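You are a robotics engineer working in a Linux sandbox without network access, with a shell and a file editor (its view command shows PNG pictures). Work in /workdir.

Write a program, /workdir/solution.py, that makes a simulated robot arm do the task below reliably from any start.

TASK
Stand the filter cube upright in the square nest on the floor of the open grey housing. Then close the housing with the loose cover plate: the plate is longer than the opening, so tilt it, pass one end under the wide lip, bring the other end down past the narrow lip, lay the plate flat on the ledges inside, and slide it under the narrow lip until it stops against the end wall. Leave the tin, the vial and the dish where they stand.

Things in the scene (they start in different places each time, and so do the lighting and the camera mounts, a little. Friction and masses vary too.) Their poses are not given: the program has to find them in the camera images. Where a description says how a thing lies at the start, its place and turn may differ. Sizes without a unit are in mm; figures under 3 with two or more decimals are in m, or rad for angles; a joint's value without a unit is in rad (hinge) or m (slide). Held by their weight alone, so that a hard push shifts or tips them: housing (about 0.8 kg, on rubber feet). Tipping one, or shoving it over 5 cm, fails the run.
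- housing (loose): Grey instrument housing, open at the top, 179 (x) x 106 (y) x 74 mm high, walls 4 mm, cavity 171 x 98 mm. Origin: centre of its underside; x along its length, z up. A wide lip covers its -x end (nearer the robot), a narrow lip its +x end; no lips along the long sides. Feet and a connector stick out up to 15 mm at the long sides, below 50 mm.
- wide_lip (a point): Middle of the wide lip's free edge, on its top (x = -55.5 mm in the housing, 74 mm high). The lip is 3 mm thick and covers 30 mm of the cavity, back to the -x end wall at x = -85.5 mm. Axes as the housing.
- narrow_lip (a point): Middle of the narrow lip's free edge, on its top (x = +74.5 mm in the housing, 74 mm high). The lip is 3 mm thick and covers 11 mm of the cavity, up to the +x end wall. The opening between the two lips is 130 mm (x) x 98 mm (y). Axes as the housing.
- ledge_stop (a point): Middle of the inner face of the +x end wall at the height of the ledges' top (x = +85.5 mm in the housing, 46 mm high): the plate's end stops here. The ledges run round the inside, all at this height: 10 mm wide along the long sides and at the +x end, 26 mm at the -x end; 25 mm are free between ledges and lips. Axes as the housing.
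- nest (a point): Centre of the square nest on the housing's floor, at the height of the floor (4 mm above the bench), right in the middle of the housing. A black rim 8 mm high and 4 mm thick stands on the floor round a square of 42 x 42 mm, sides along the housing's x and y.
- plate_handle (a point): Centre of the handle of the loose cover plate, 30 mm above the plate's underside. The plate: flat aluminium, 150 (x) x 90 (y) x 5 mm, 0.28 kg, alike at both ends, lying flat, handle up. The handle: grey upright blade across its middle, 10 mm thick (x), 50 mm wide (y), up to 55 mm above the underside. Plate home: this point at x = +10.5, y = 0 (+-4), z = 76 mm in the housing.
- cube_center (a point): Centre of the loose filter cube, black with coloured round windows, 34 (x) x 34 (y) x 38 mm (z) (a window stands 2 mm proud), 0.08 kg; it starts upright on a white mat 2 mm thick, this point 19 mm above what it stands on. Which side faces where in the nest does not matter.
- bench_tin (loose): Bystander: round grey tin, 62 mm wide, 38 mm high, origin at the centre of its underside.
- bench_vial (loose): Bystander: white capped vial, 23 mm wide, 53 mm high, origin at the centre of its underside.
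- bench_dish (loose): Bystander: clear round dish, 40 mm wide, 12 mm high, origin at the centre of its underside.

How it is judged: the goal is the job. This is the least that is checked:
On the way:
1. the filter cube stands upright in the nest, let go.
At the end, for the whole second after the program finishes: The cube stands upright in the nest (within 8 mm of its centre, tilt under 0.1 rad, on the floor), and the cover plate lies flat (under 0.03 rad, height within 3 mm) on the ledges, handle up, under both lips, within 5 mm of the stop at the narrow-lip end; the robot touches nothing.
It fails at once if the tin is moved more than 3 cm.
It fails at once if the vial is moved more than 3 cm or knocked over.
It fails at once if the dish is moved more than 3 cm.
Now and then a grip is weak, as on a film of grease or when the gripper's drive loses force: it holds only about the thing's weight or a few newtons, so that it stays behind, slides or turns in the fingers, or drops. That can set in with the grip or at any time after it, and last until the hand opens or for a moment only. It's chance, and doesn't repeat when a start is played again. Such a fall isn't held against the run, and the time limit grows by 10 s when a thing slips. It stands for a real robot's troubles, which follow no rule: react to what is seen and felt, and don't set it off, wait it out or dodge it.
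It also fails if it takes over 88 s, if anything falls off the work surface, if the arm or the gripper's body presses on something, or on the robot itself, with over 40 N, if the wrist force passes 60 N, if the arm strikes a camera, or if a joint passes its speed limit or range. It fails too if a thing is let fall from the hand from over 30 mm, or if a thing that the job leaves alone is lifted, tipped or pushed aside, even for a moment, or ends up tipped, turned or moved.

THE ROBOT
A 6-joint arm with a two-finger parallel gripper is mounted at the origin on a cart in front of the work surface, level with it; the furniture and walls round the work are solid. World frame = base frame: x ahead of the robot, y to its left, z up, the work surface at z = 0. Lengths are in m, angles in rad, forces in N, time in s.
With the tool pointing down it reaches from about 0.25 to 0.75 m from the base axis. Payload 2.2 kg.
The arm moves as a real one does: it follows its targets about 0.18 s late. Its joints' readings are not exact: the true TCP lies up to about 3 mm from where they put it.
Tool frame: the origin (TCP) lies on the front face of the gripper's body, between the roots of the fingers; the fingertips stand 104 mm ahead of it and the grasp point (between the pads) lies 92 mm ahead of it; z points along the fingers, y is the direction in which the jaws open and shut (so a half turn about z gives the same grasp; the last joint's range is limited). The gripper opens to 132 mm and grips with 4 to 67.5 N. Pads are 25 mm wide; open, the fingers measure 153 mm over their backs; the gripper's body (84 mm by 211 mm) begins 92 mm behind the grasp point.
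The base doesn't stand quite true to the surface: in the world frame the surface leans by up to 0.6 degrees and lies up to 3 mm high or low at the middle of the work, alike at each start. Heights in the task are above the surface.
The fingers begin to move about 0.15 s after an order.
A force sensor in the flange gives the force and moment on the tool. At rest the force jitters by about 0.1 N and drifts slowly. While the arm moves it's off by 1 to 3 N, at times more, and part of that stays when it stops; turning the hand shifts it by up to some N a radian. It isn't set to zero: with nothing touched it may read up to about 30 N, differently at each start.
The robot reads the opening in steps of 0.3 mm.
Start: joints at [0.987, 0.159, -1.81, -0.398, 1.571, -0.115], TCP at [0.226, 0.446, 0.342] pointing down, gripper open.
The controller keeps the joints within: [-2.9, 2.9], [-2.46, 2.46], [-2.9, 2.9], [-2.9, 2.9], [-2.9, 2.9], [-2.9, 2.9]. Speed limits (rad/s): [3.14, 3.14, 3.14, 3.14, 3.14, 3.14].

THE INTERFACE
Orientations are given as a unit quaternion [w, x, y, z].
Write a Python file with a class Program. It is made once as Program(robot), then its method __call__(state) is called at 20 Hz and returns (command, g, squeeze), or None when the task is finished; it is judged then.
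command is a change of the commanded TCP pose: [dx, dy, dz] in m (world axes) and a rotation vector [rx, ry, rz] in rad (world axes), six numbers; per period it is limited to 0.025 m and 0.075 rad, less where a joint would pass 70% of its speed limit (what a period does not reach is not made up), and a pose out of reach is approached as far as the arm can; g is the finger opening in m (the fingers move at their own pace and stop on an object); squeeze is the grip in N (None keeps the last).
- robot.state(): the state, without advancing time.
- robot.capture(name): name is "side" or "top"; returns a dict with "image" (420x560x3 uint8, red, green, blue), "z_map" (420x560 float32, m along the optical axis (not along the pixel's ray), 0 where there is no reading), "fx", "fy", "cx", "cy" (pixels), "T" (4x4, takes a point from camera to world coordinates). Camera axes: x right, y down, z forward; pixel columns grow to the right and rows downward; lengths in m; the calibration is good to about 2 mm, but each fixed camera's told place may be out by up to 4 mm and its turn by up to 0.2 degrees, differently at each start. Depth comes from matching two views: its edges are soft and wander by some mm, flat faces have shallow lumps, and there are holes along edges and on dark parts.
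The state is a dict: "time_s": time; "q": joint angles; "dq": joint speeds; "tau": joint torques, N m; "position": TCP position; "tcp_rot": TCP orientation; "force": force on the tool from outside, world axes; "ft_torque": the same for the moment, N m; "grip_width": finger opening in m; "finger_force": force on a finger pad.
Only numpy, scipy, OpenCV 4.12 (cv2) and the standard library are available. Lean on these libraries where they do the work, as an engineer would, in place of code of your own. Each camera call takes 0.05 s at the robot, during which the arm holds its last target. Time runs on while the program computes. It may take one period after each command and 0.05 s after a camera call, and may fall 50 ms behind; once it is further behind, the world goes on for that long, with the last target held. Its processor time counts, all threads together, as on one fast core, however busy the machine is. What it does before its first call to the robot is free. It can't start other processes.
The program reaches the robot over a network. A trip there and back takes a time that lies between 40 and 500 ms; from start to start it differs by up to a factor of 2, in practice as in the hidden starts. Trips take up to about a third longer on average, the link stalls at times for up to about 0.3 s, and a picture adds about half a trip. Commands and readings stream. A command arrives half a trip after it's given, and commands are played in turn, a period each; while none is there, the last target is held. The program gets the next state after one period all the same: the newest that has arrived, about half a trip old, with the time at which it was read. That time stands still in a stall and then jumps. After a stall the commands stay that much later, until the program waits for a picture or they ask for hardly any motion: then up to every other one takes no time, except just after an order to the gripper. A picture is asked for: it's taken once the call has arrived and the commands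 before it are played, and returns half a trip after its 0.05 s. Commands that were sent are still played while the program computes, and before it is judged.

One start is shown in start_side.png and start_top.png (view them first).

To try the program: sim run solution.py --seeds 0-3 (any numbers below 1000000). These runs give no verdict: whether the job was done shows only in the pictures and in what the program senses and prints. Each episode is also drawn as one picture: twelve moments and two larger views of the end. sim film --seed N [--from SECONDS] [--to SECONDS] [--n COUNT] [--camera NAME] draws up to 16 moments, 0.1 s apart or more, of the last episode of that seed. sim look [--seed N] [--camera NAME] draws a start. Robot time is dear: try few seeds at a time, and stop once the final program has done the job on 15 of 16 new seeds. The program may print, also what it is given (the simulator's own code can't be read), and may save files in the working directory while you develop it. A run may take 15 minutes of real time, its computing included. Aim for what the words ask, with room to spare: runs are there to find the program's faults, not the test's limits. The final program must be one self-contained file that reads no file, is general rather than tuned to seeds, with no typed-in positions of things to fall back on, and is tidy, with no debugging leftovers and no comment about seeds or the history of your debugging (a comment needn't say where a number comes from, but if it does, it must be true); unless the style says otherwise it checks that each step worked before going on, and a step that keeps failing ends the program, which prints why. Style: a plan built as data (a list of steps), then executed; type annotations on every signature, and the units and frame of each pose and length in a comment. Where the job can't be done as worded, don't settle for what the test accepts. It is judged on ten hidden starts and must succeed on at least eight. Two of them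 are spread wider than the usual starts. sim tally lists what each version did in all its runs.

```bash
cd /workdir; ls -la; sim --help; sim run --help; sim film --help; sim look --help; nproc; python3 -c "import scipy,numpy,sys;print(scipy.__version__,numpy.__version__,sys.version)"; python3 -c "import matplotlib"
```

View /workdir/start_side.png

View /workdir/start_top.png

```text
total 668
drwxr-xr-x  3 agent agent   4096 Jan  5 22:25 .
drwxr-xr-x 23 root  root    4096 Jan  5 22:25 ..
drwxr-xr-x  2 agent agent   4096 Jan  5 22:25 pics
-rw-r--r--  1 agent agent 398549 Jan  1  1970 start_side.png
-rw-r--r--  1 agent agent 266835 Jan  1  1970 start_top.png
usage: sim [-h] {run,look,film,tally} ...

positional arguments:
  {run,look,film,tally}

options:
  -h, --help            show this help message and exit
usage: sim run [-h] [--seeds SEEDS] [--film] program

positional arguments:
  program

options:
  -h, --help     show this help message and exit
  --seeds SEEDS
  --film
usage: sim film [-h] [--seed SEED] [--from START] [--to STOP] [--n N]
                [--camera CAMERA]

options:
  -h, --help       show this help message and exit
  --seed SEED
  --from START
  --to STOP
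  --n N
  --camera CAMERA
usage: sim look [-h] [--seed SEED] [--camera CAMERA]

options:
  -h, --help       show this help message and exit
  --seed SEED
  --camera CAMERA
4
1.16.1 2.3.5 3.13.15 (main, Aug  5 2026, 12:25:43) [GCC 15.3.0]
Traceback (most recent call last):
  File "<string>", line 1, in <module>
    import matplotlib
ModuleNotFoundError: No module named 'matplotlib'
```

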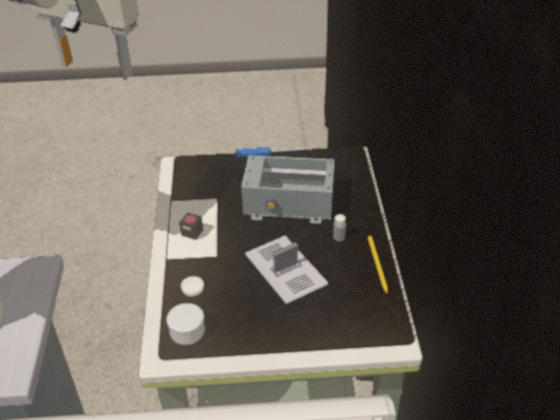

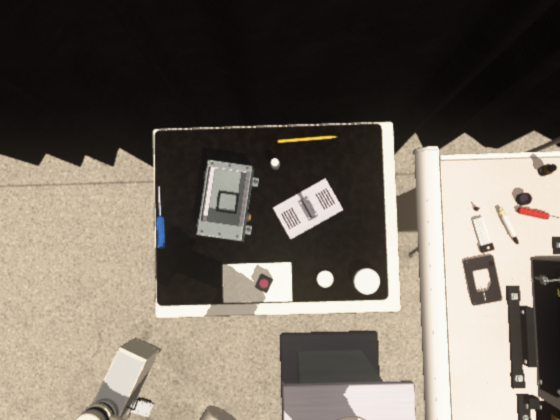

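```bash
cd /workdir; mkdir -p data; cat > grab.py <<'E'
import numpy as np, pickle, time, os
class Program:
    def __init__(s, robot):
        s.r=robot; s.n=0
    def __call__(s, st):
        if s.n==0:
            print(st)
            d={'st':st,'top':[],'side':[]}
            for i in range(4):
                for c in ('top','side'):
                    d[c].append(s.r.capture(c)); print(s.r.state()['time_s'],end=' ')
            k=len(os.listdir('data'))
            pickle.dump(d,open('data/d_%d_%d.pk'%(k,int(d['top'][0]['T'][0,3]*1e6)),'wb'))
            for c in ('top','side'): print({k:v for k,v in d[c][0].items() if k not in('image','z_map')})
        s.n+=1
        if s.n>3: return None
        print(st['time_s'])
        return np.zeros(6),0.132,None
E
time sim run grab.py --seeds 0-5; ls data pics
```

```text
seed 0: ran (4.13 s)
  peaks (forces smoothed over 0.04 s; joint_speed as a share of its limit): {'wrist_N': 0.02, 'joint_speed': 0.0}
  printed:
    {'time_s': 0.0, 'q': array([ 0.98737181,  0.15944071, -1.81059809, -0.39712398,  1.57079976,
           -0.11466722]), 'dq': array([ 0.00085236, -0.00048685, -0.00154511, -0.00042466, -0.00104908,
           -0.00010785]), 'tau': array([ 3.48218847e-02, -1.55309161e+01,  1.17959551e+01, -2.99541928e+00,
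           -6.65713819e-04,  1.60095167e-03]), 'position': array([0.22578577, 0.44582258, 0.34132675]), 'tcp_rot': array([ 4.46117317e-04,  8.51990713e-01,  5.23555826e-01, -9.60716584e-04]), 'force': array([  7.25414967,  13.98586151, -23.42908486]), 'ft_torque': array([ 0.32517326, -0.41354751, -0.14526322]), 'finger_force': 0.0, 'grip_width': 0.132432}
    0.225 0.5583 0.8667 1.2 1.525 1.85 2.15 2.4833 {'fx': 571.0352050435729, 'fy': 571.0352050435729, 'cx': 281.1897642512901, 'cy': 209.9903167662342, 'T': array([[ 0.0041059 , -0.99797581,  0.06346191,  0.49949749],
           [-0.99997596, -0.00445219, -0.00531613,  0.17029704],
           [ 0.00558791, -0.06343856, -0.9979701 ,  1.38306761],
           [ 0.        ,  0.        ,  0.        ,  1.        ]])}
    {'fx': 705.774529261916, 'fy': 705.774529261916, 'cx': 280.2333590246027, 'cy': 211.6964341327665, 'T': array([[ 0.99620657, -0.0682789 ,  0.05394876,  0.4944843 ],
           [-0.08559877, -0.6573043 ,  0.74874823, -0.84134143],
           [-0.01566295, -0.75052585, -0.66065545,  0.93652652],
           [ 0.        ,  0.        ,  0.        ,  1.        ]])}
    0.0
    2.5333
    2.5917
seed 1: ran (4.65 s)
  peaks (forces smoothed over 0.04 s; joint_speed as a share of its limit): {'wrist_N': 0.02, 'joint_speed': 0.0}
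  printed:
    {'time_s': 0.0, 'q': array([ 0.9874031 ,  0.15946938, -1.81064172, -0.39715513,  1.5708086 ,
           -0.11458446]), 'dq': array([-0.00021748,  0.00026731, -0.00131693,  0.00015483,  0.00192792,
            0.00124203]), 'tau': array([ 3.56800456e-02, -1.55361054e+01,  1.17979137e+01, -2.99483158e+00,
            3.70728310e-03,  3.70321115e-03]), 'position': array([0.22576832, 0.44582687, 0.34129863]), 'tcp_rot': array([ 4.50866835e-04,  8.52004170e-01,  5.23533884e-01, -9.81212105e-04]), 'force': array([  2.09471278, -13.30219639,  -6.04067176]), 'ft_torque': array([-0.13266078,  0.06402451, -0.17392475]), 'finger_force': 0.0, 'grip_width': 0.132432}
    0.2667 0.6667 1.0833 1.4333 1.825 2.2333 2.5833 2.9917 {'fx': 571.0352050435729, 'fy': 571.0352050435729, 'cx': 281.1897642512901, 'cy': 209.9903167662342, 'T': array([[-0.0193887 , -0.99906237,  0.03870987,  0.50174939],
           [-0.99975146,  0.01894686, -0.01174876,  0.15884026],
           [ 0.01100432, -0.03892805, -0.99918142,  1.38021822],
           [ 0.        ,  0.        ,  0.        ,  1.        ]])}
    {'fx': 705.774529261916, 'fy': 705.774529261916, 'cx': 280.2333590246027, 'cy': 211.6964341327665, 'T': array([[ 0.99805397, -0.04734586,  0.04057894,  0.51199391],
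           [-0.06197268, -0.68109111,  0.7295713 , -0.83605228],
           [-0.00690423, -0.73066632, -0.68269983,  0.95948116],
           [ 0.        ,  0.        ,  0.        ,  1.        ]])}
    0.0
    3.0333
    3.0917
seed 2: ran (3.83 s)
  peaks (forces smoothed over 0.04 s; joint_speed as a share of its limit): {'wrist_N': 0.02, 'joint_speed': 0.0}
  printed:
    {'time_s': 0.0, 'q': array([ 0.98744521,  0.15947045, -1.8106216 , -0.3971269 ,  1.57077456,
           -0.11455936]), 'dq': array([-0.0004104 , -0.0006986 ,  0.00098797,  0.0007774 ,  0.0011783 ,
           -0.00124541]), 'tau': array([ 3.48361010e-02, -1.55395937e+01,  1.17958004e+01, -2.99549817e+00,
           -3.06632108e-04, -2.83257988e-03]), 'position': array([0.22575463, 0.44583435, 0.34130218]), 'tcp_rot': array([ 4.68263646e-04,  8.51999703e-01,  5.23541144e-01, -9.78159112e-04]), 'force': array([ -0.54198613,  -5.09439759, -20.09797515]), 'ft_torque': array([ 0.20500941,  0.25719141, -0.06944776]), 'finger_force': 0.0, 'grip_width': 0.132432}
    0.2583 0.5333 0.8 1.1 1.3833 1.6667 1.9417 2.2333 {'fx': 571.0352050435729, 'fy': 571.0352050435729, 'cx': 281.1897642512901, 'cy': 209.9903167662342, 'T': array([[-2.91036790e-02, -9.97773229e-01,  6.00129956e-02,
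             4.86248415e-01],
           [-9.99576369e-01,  2.90656138e-02, -1.50731564e-03,
             1.52376190e-01],
           [-2.40355362e-04, -6.00314407e-02, -9.98196458e-01,
             1.40686673e+00],
           [ 0.00000000e+00,  0.00000000e+00,  0.00000000e+00,
             1.00000000e+00]])}
    {'fx': 705.774529261916, 'fy': 705.774529261916, 'cx': 280.2333590246027, 'cy': 211.6964341327665, 'T': array([[ 0.997022  , -0.05880971,  0.04988537,  0.51652354],
           [-0.07619452, -0.65143517,  0.7548686 , -0.84235754],
           [-0.01189652, -0.7564216 , -0.65397618,  0.95424241],
           [ 0.        ,  0.        ,  0.        ,  1.        ]])}
    0.0
    2.2833
    2.3417
seed 3: ran (3.92 s)
  peaks (forces smoothed over 0.04 s; joint_speed as a share of its limit): {'wrist_N': 0.02, 'joint_speed': 0.0}
  printed:
    {'time_s': 0.0, 'q': array([ 0.98741487,  0.15946482, -1.81065285, -0.39713046,  1.57085071,
           -0.11460095]), 'dq': array([-6.65178597e-04,  7.67565925e-04,  1.73470318e-04,  1.08535938e-03,
           -6.47370154e-05, -8.82107762e-04]), 'tau': array([ 3.15239492e-02, -1.55454544e+01,  1.17949089e+01, -2.99105844e+00,
            1.56078857e-03, -5.49485900e-04]), 'position': array([0.22575348, 0.44582704, 0.3412919 ]), 'tcp_rot': array([ 4.38384804e-04,  8.51996772e-01,  5.23545891e-01, -1.00426840e-03]), 'force': array([ 6.59199961, -0.03388235,  0.6012014 ]), 'ft_torque': array([-0.00341786, -0.08622488, -0.03750109]), 'finger_force': 0.0, 'grip_width': 0.132432}
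    0.2083 0.4833 0.8 1.0833 1.4083 1.7083 2.0083 2.3 {'fx': 571.0352050435729, 'fy': 571.0352050435729, 'cx': 281.1897642512901, 'cy': 209.9903167662342, 'T': array([[-1.25922865e-02, -9.98833354e-01,  4.66193571e-02,
             5.01734872e-01],
           [-9.99920663e-01,  1.25934303e-02, -2.69185962e-04,
             1.51807385e-01],
           [-3.18225704e-04, -4.66190481e-02, -9.98912690e-01,
             1.40221914e+00],
           [ 0.00000000e+00,  0.00000000e+00,  0.00000000e+00,
             1.00000000e+00]])}
    {'fx': 705.774529261916, 'fy': 705.774529261916, 'cx': 280.2333590246027, 'cy': 211.6964341327665, 'T': array([[ 0.99765092, -0.0263168 ,  0.06324609,  0.4941326 ],
           [-0.06474255, -0.66391511,  0.74500009, -0.84572158],
           [ 0.02238402, -0.74734473, -0.66405934,  0.95058625],
           [ 0.        ,  0.        ,  0.        ,  1.        ]])}
    0.0
    2.3417
    2.4
seed 4: ran (3.59 s)
  peaks (forces smoothed over 0.04 s; joint_speed as a share of its limit): {'wrist_N': 0.02, 'joint_speed': 0.0}
  printed:
    {'time_s': 0.0, 'q': array([ 0.98741047,  0.1594707 , -1.81063044, -0.39710537,  1.57081513,
           -0.11460308]), 'dq': array([-9.03501131e-05,  3.60933114e-04, -4.35877944e-04, -4.71345106e-04,
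           -4.73161020e-04,  2.60156096e-04]), 'tau': array([ 3.41459574e-02, -1.55426642e+01,  1.17948912e+01, -2.99392884e+00,
           -3.84572022e-03, -2.14752122e-03]), 'position': array([0.2257616 , 0.4458252 , 0.34129459]), 'tcp_rot': array([ 4.56312611e-04,  8.51997350e-01,  5.23544942e-01, -1.00062333e-03]), 'force': array([-16.39763671,  -1.36475483,  -4.96389615]), 'ft_torque': array([ 0.01630686,  0.50615929, -0.17897069]), 'finger_force': 0.0, 'grip_width': 0.132432}
    0.1917 0.4417 0.6917 0.925 1.1917 1.475 1.7167 1.975 {'fx': 571.0352050435729, 'fy': 571.0352050435729, 'cx': 281.1897642512901, 'cy': 209.9903167662342, 'T': array([[-0.03162597, -0.99734897,  0.06553494,  0.50353118],
           [-0.99944376,  0.03086198, -0.01263775,  0.15732751],
           [ 0.01058171, -0.06589817, -0.99777024,  1.37769728],
           [ 0.        ,  0.        ,  0.        ,  1.        ]])}
    {'fx': 705.774529261916, 'fy': 705.774529261916, 'cx': 280.2333590246027, 'cy': 211.6964341327665, 'T': array([[ 0.9976662 , -0.03070457,  0.0609868 ,  0.50110308],
           [-0.06582257, -0.66995982,  0.73947362, -0.83409133],
           [ 0.01815349, -0.74176214, -0.67041731,  0.95997176],
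           [ 0.        ,  0.        ,  0.        ,  1.        ]])}
    0.0
    2.025
    2.0833
seed 5: ran (3.78 s)
  peaks (forces smoothed over 0.04 s; joint_speed as a share of its limit): {'wrist_N': 0.02, 'joint_speed': 0.0}
  printed:
    {'time_s': 0.0, 'q': array([ 0.98741723,  0.15943752, -1.81063857, -0.39717817,  1.57082107,
           -0.1146424 ]), 'dq': array([ 0.00049912,  0.00162733, -0.00075007, -0.00116159,  0.00071769,
           -0.00013217]), 'tau': array([ 3.45373942e-02, -1.55499171e+01,  1.17909274e+01, -2.99210488e+00,
           -4.90784676e-03,  1.86040056e-03]), 'position': array([0.2257612 , 0.44583239, 0.34131969]), 'tcp_rot': array([ 4.32925615e-04,  8.51985337e-01,  5.23564591e-01, -9.57550448e-04]), 'force': array([  3.21846942, -16.45673604,  -3.21127004]), 'ft_torque': array([-1.00277964, -0.33020636,  0.67808945]), 'finger_force': 0.0, 'grip_width': 0.132432}
    0.1167 0.5417 0.8167 1.1 1.3667 1.65 1.9167 2.1833 {'fx': 571.0352050435729, 'fy': 571.0352050435729, 'cx': 281.1897642512901, 'cy': 209.9903167662342, 'T': array([[-0.01852856, -0.99728994,  0.07120018,  0.47730032],
           [-0.99980817,  0.01802892, -0.00765368,  0.15798925],
           [ 0.00634927, -0.07132833, -0.99743268,  1.40709619],
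           [ 0.        ,  0.        ,  0.        ,  1.        ]])}
    {'fx': 705.774529261916, 'fy': 705.774529261916, 'cx': 280.2333590246027, 'cy': 211.6964341327665, 'T': array([[ 0.99850586, -0.04537688,  0.03044661,  0.52406125],
           [-0.0527168 , -0.65320371,  0.75534486, -0.8461096 ],
           [-0.01438735, -0.75582131, -0.65461985,  0.94429965],
           [ 0.        ,  0.        ,  0.        ,  1.        ]])}
    0.0
    2.225
    2.2833
seed 0 drawn, picture: /workdir/pics/film_6_0.png
seed 1 drawn, picture: /workdir/pics/film_6_1.png
seed 2 drawn, picture: /workdir/pics/film_6_2.png
seed 3 drawn, picture: /workdir/pics/film_6_3.png
seed 4 drawn, picture: /workdir/pics/film_6_4.png
seed 5 drawn, picture: /workdir/pics/film_6_5.png
6 run
data:
d_0_501734.pk
d_1_486248.pk
d_2_501749.pk
d_3_499497.pk
d_4_503531.pk
d_5_477300.pk

pics:
film_6_0.png
film_6_1.png
film_6_2.png
film_6_3.png
film_6_4.png
film_6_5.png

real	0m22.394s
user	0m0.029s
sys	0m0.000s
```

```bash
cd /workdir; cd data; mv d_0* s3.pk; mv d_1* s2.pk; mv d_2* s1.pk; mv d_3* s0.pk; mv d_4* s4.pk; mv d_5* s5.pk; cd ..
cat > v.py <<'E'
import pickle,numpy as np,cv2
def cloud(c,z):
    v,u=np.mgrid[:420,:560]
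    P=np.stack([(u-c['cx'])/c['fx']*z,(v-c['cy'])/c['fy']*z,z],-1)
    return P@c['T'][:3,:3].T+c['T'][:3,3]
for cam,sl in (('top',np.s_[100:330,140:420]),('side',np.s_[130:360,140:420])):
  A=[];B=[]
  for s in range(6):
    d=pickle.load(open(f'data/s{s}.pk','rb'));c=d[cam][0]
    P=cloud(c,c['z_map'])
    h=cv2.applyColorMap(np.clip((P[...,2]+.01)/.1*255,0,255).astype('u1'),cv2.COLORMAP_TURBO);h[c['z_map']==0]=0
    A.append(cv2.resize(c['image'][sl][...,::-1],None,fx=2.3,fy=2.3,interpolation=cv2.INTER_CUBIC));B.append(cv2.resize(h[sl],None,fx=2.3,fy=2.3,interpolation=0))
  for n,X in(('c',A),('z',B)): cv2.imwrite(f'v_{cam}_{n}.png',np.vstack([np.hstack(X[:3]),np.hstack(X[3:])]))
E
python3 v.py
```

View /workdir/v_top_c.png

View /workdir/v_top_z.png

View /workdir/v_side_c.png

View /workdir/v_side_z.png

View /workdir/pics/film_6_0.png

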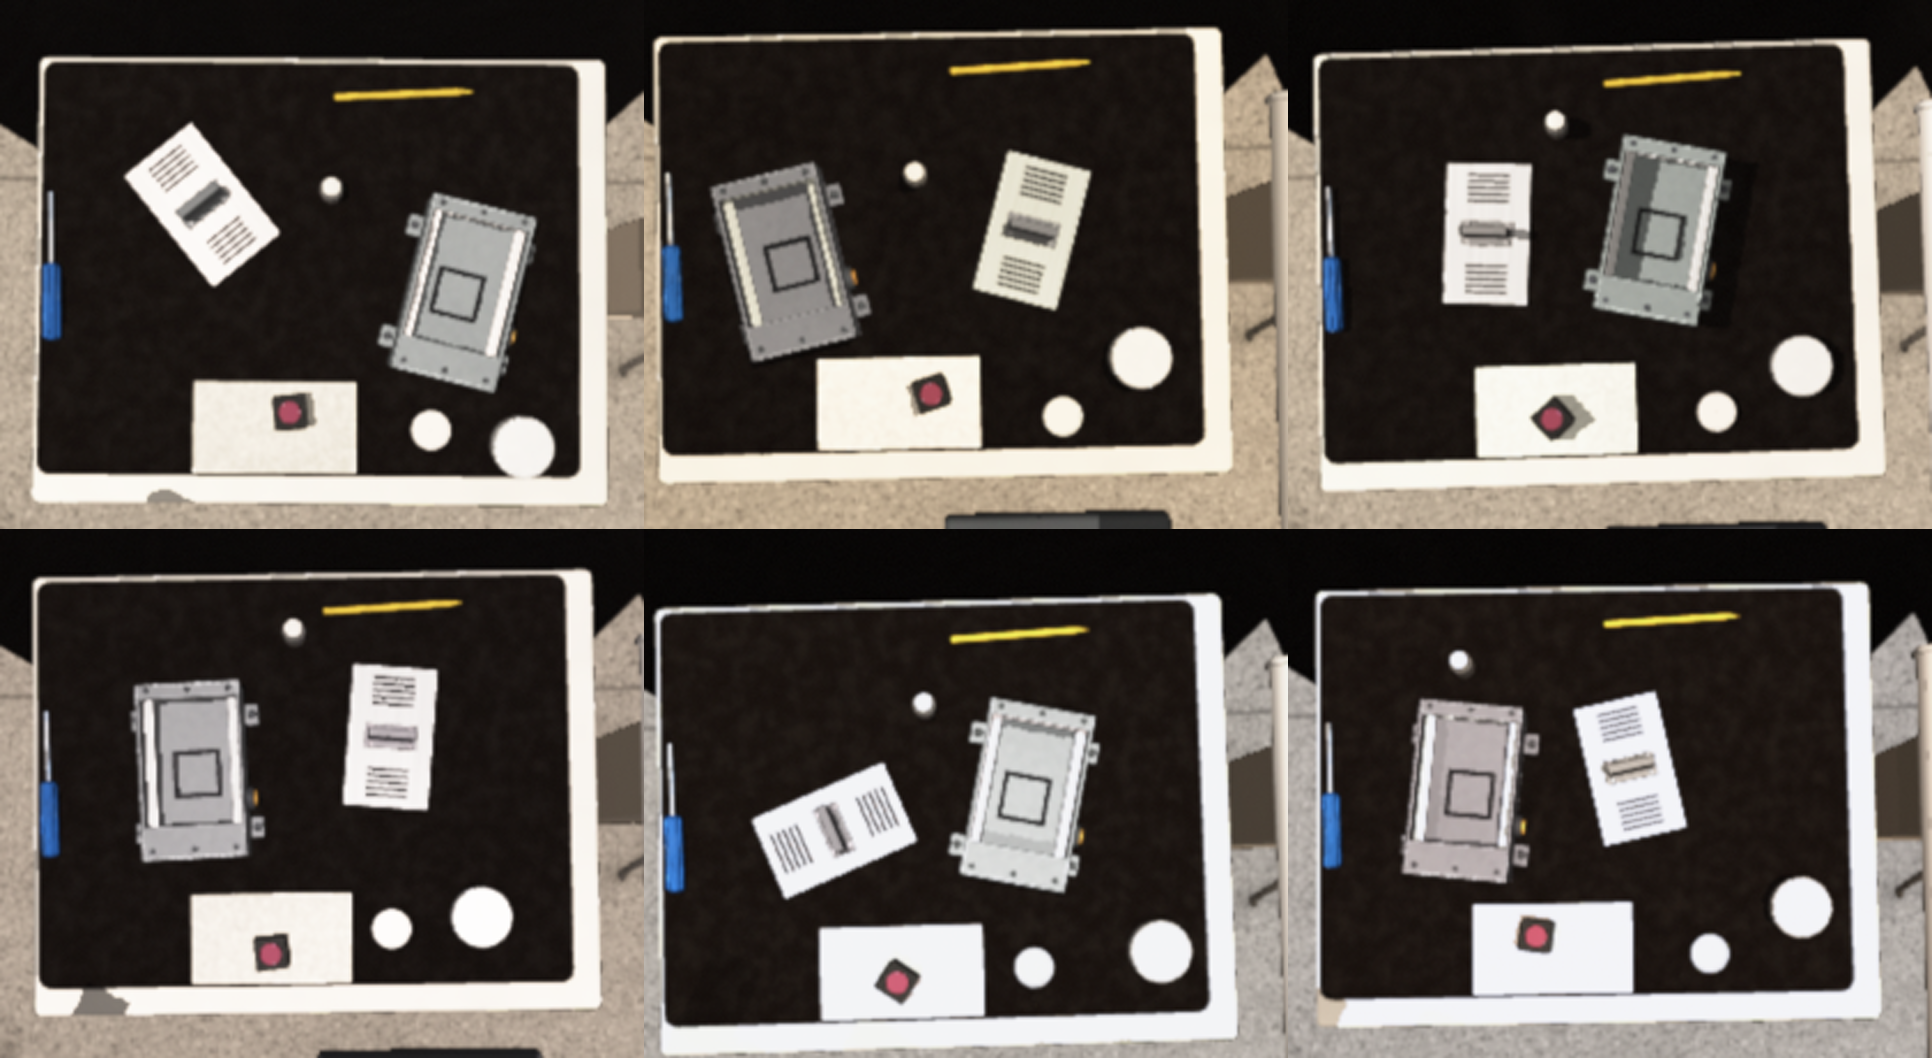

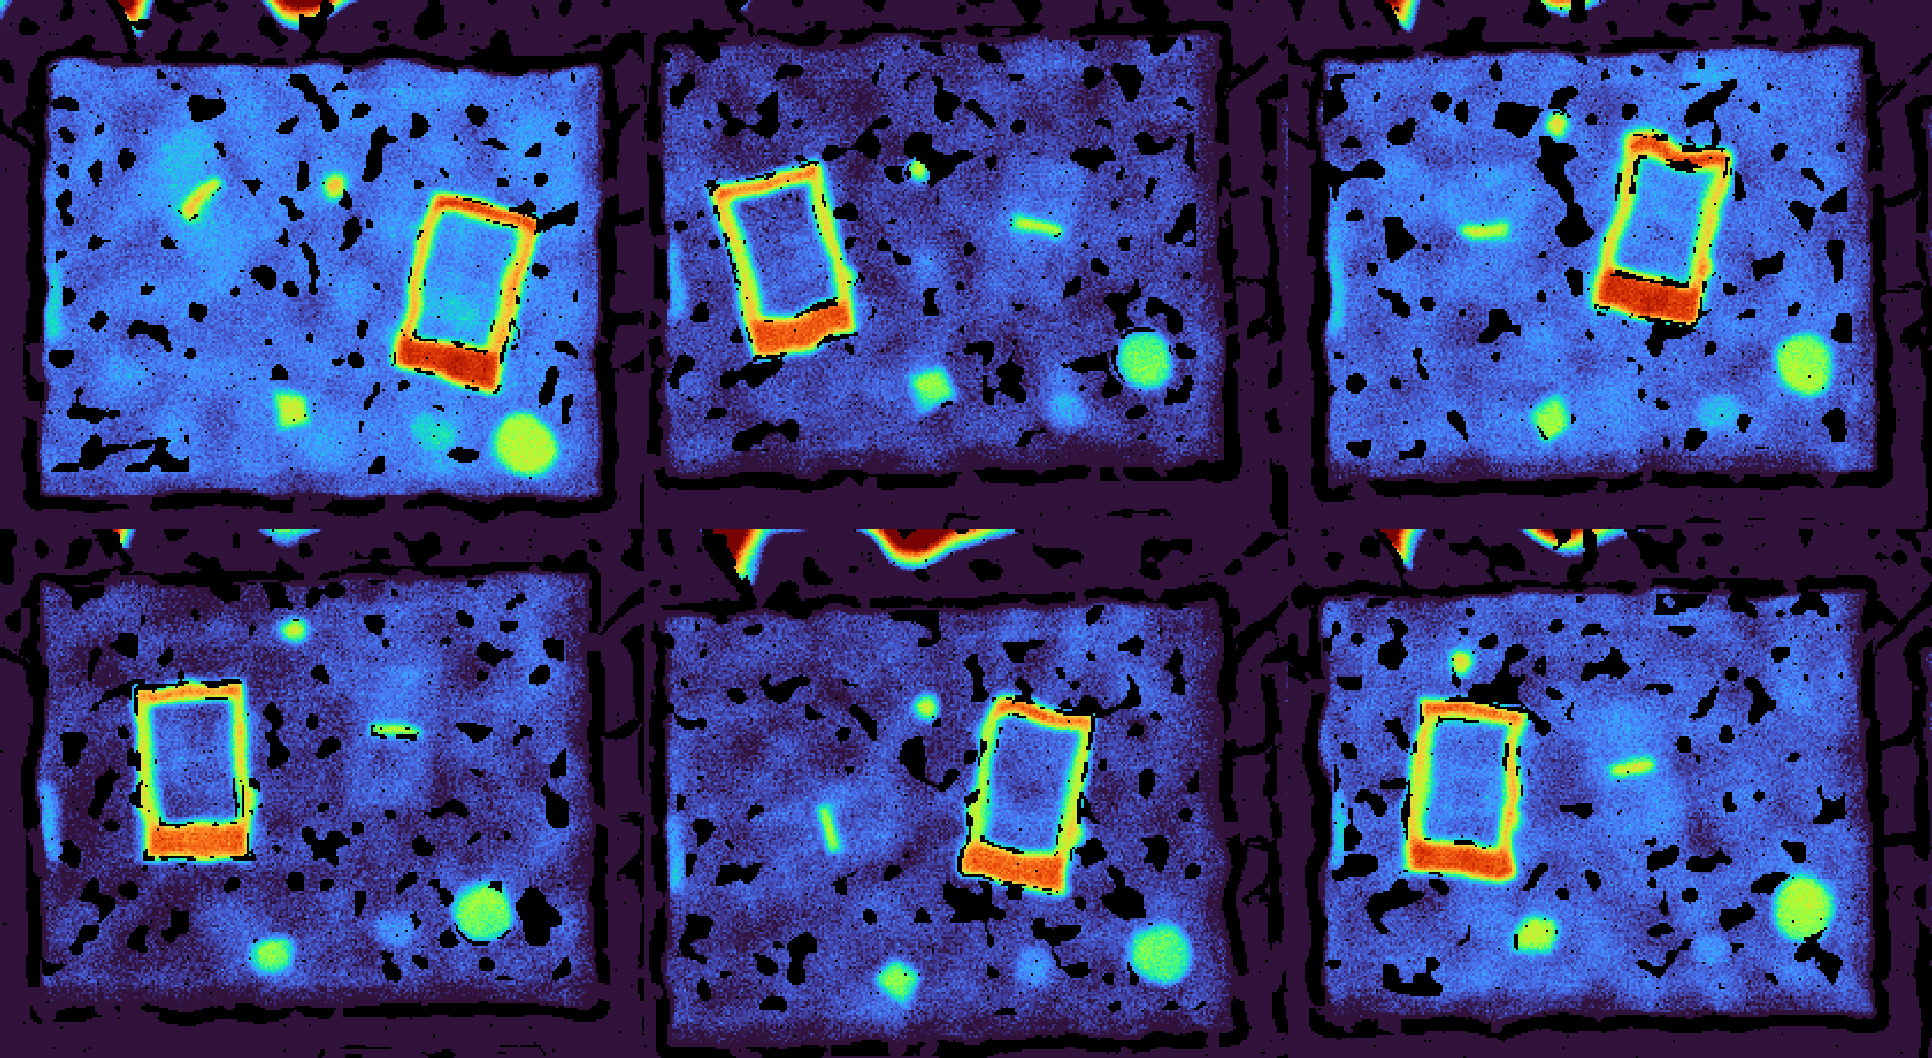

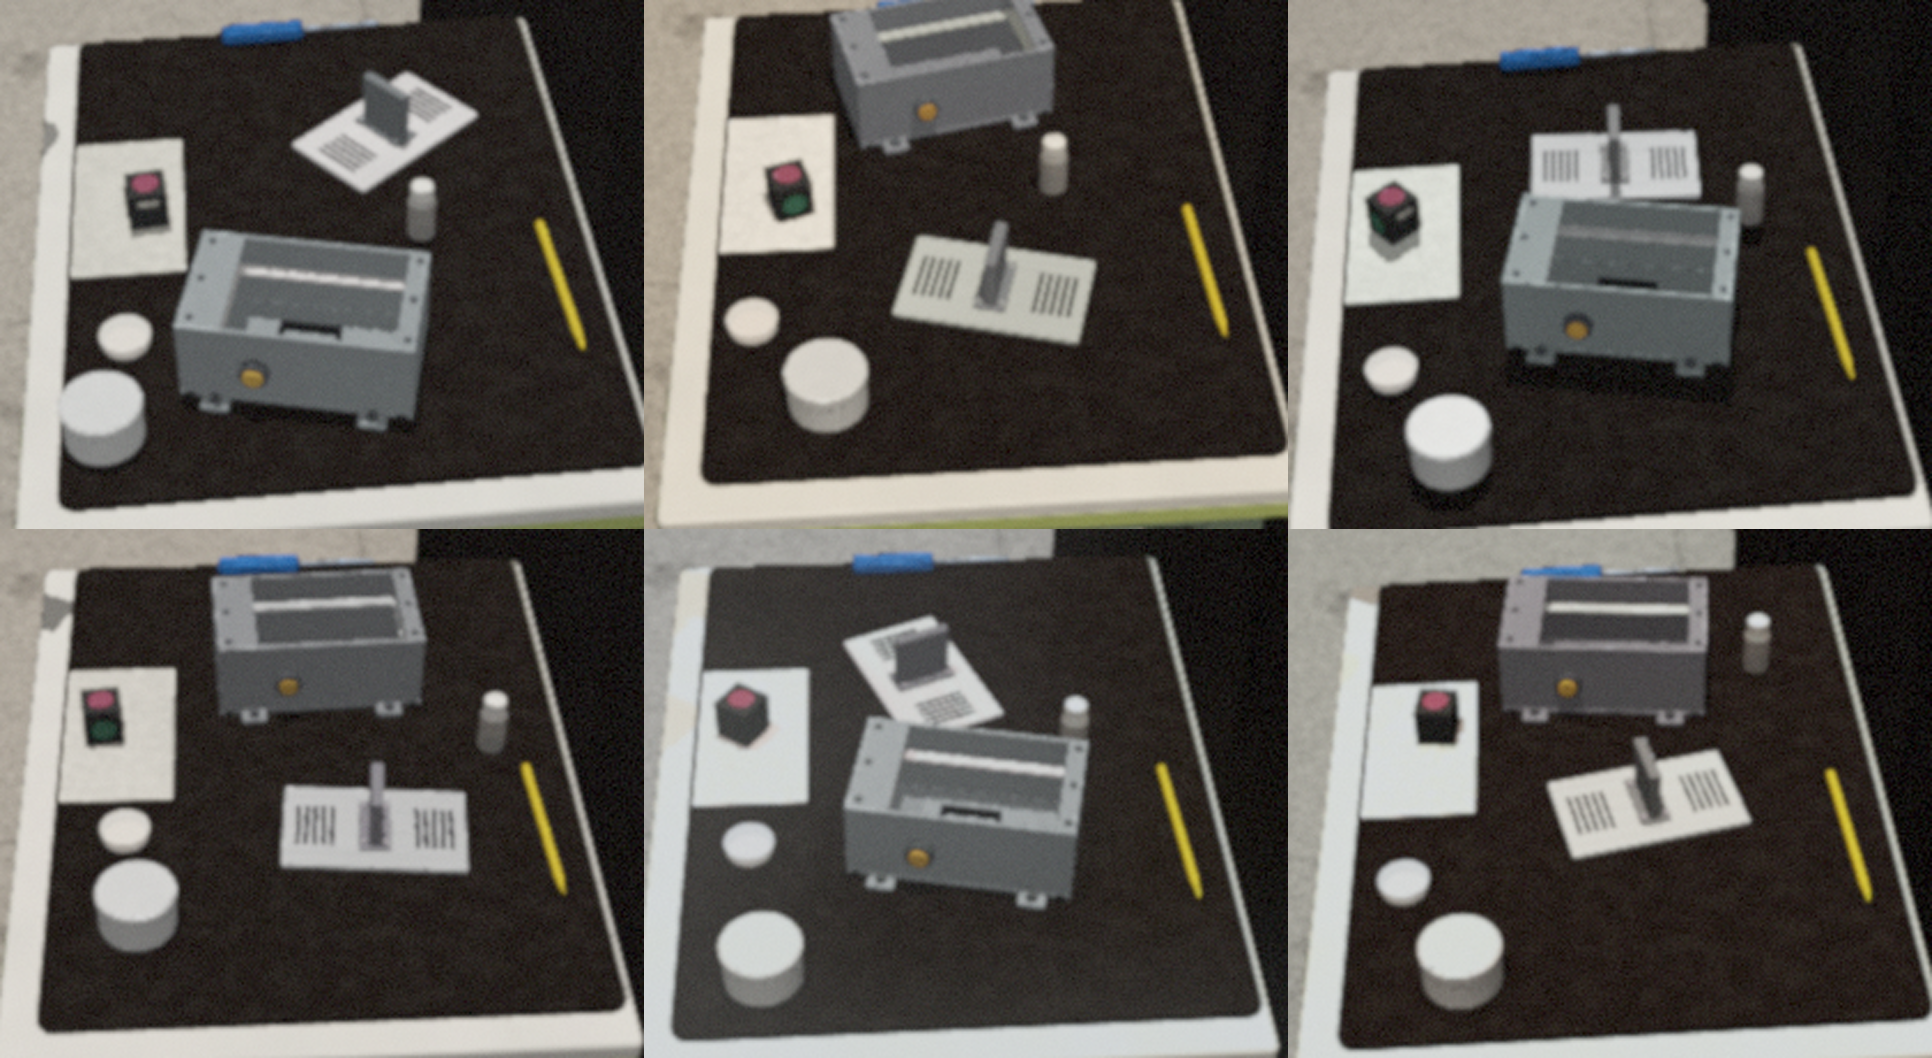

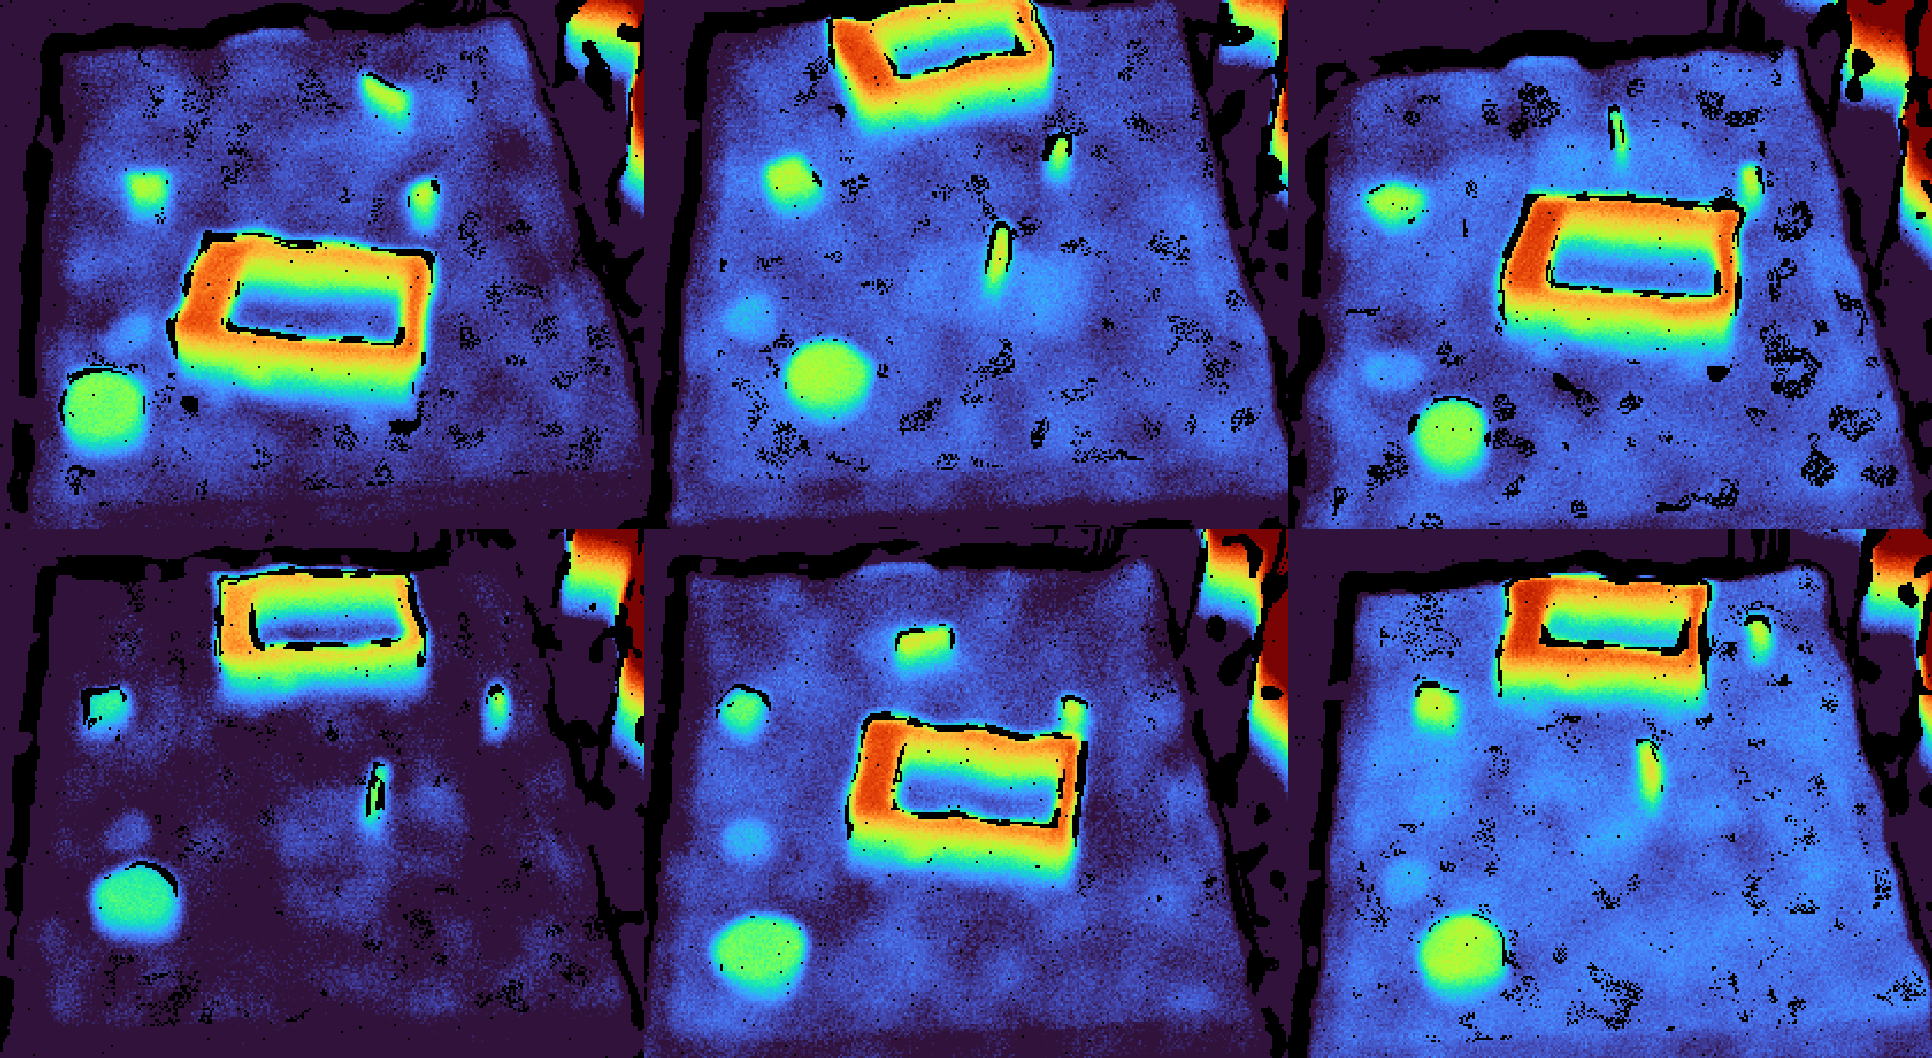

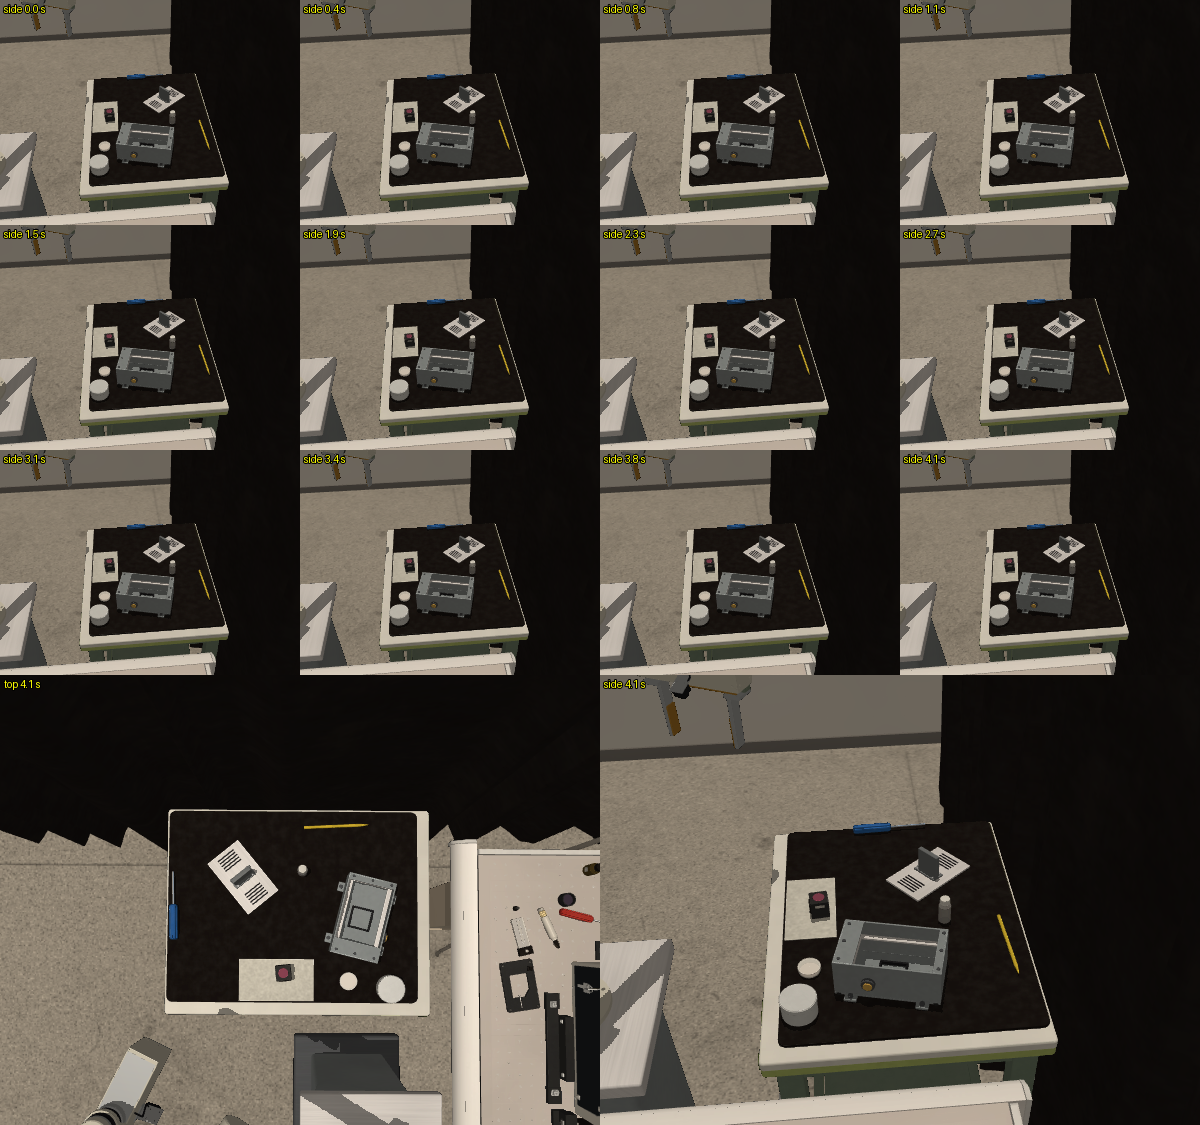

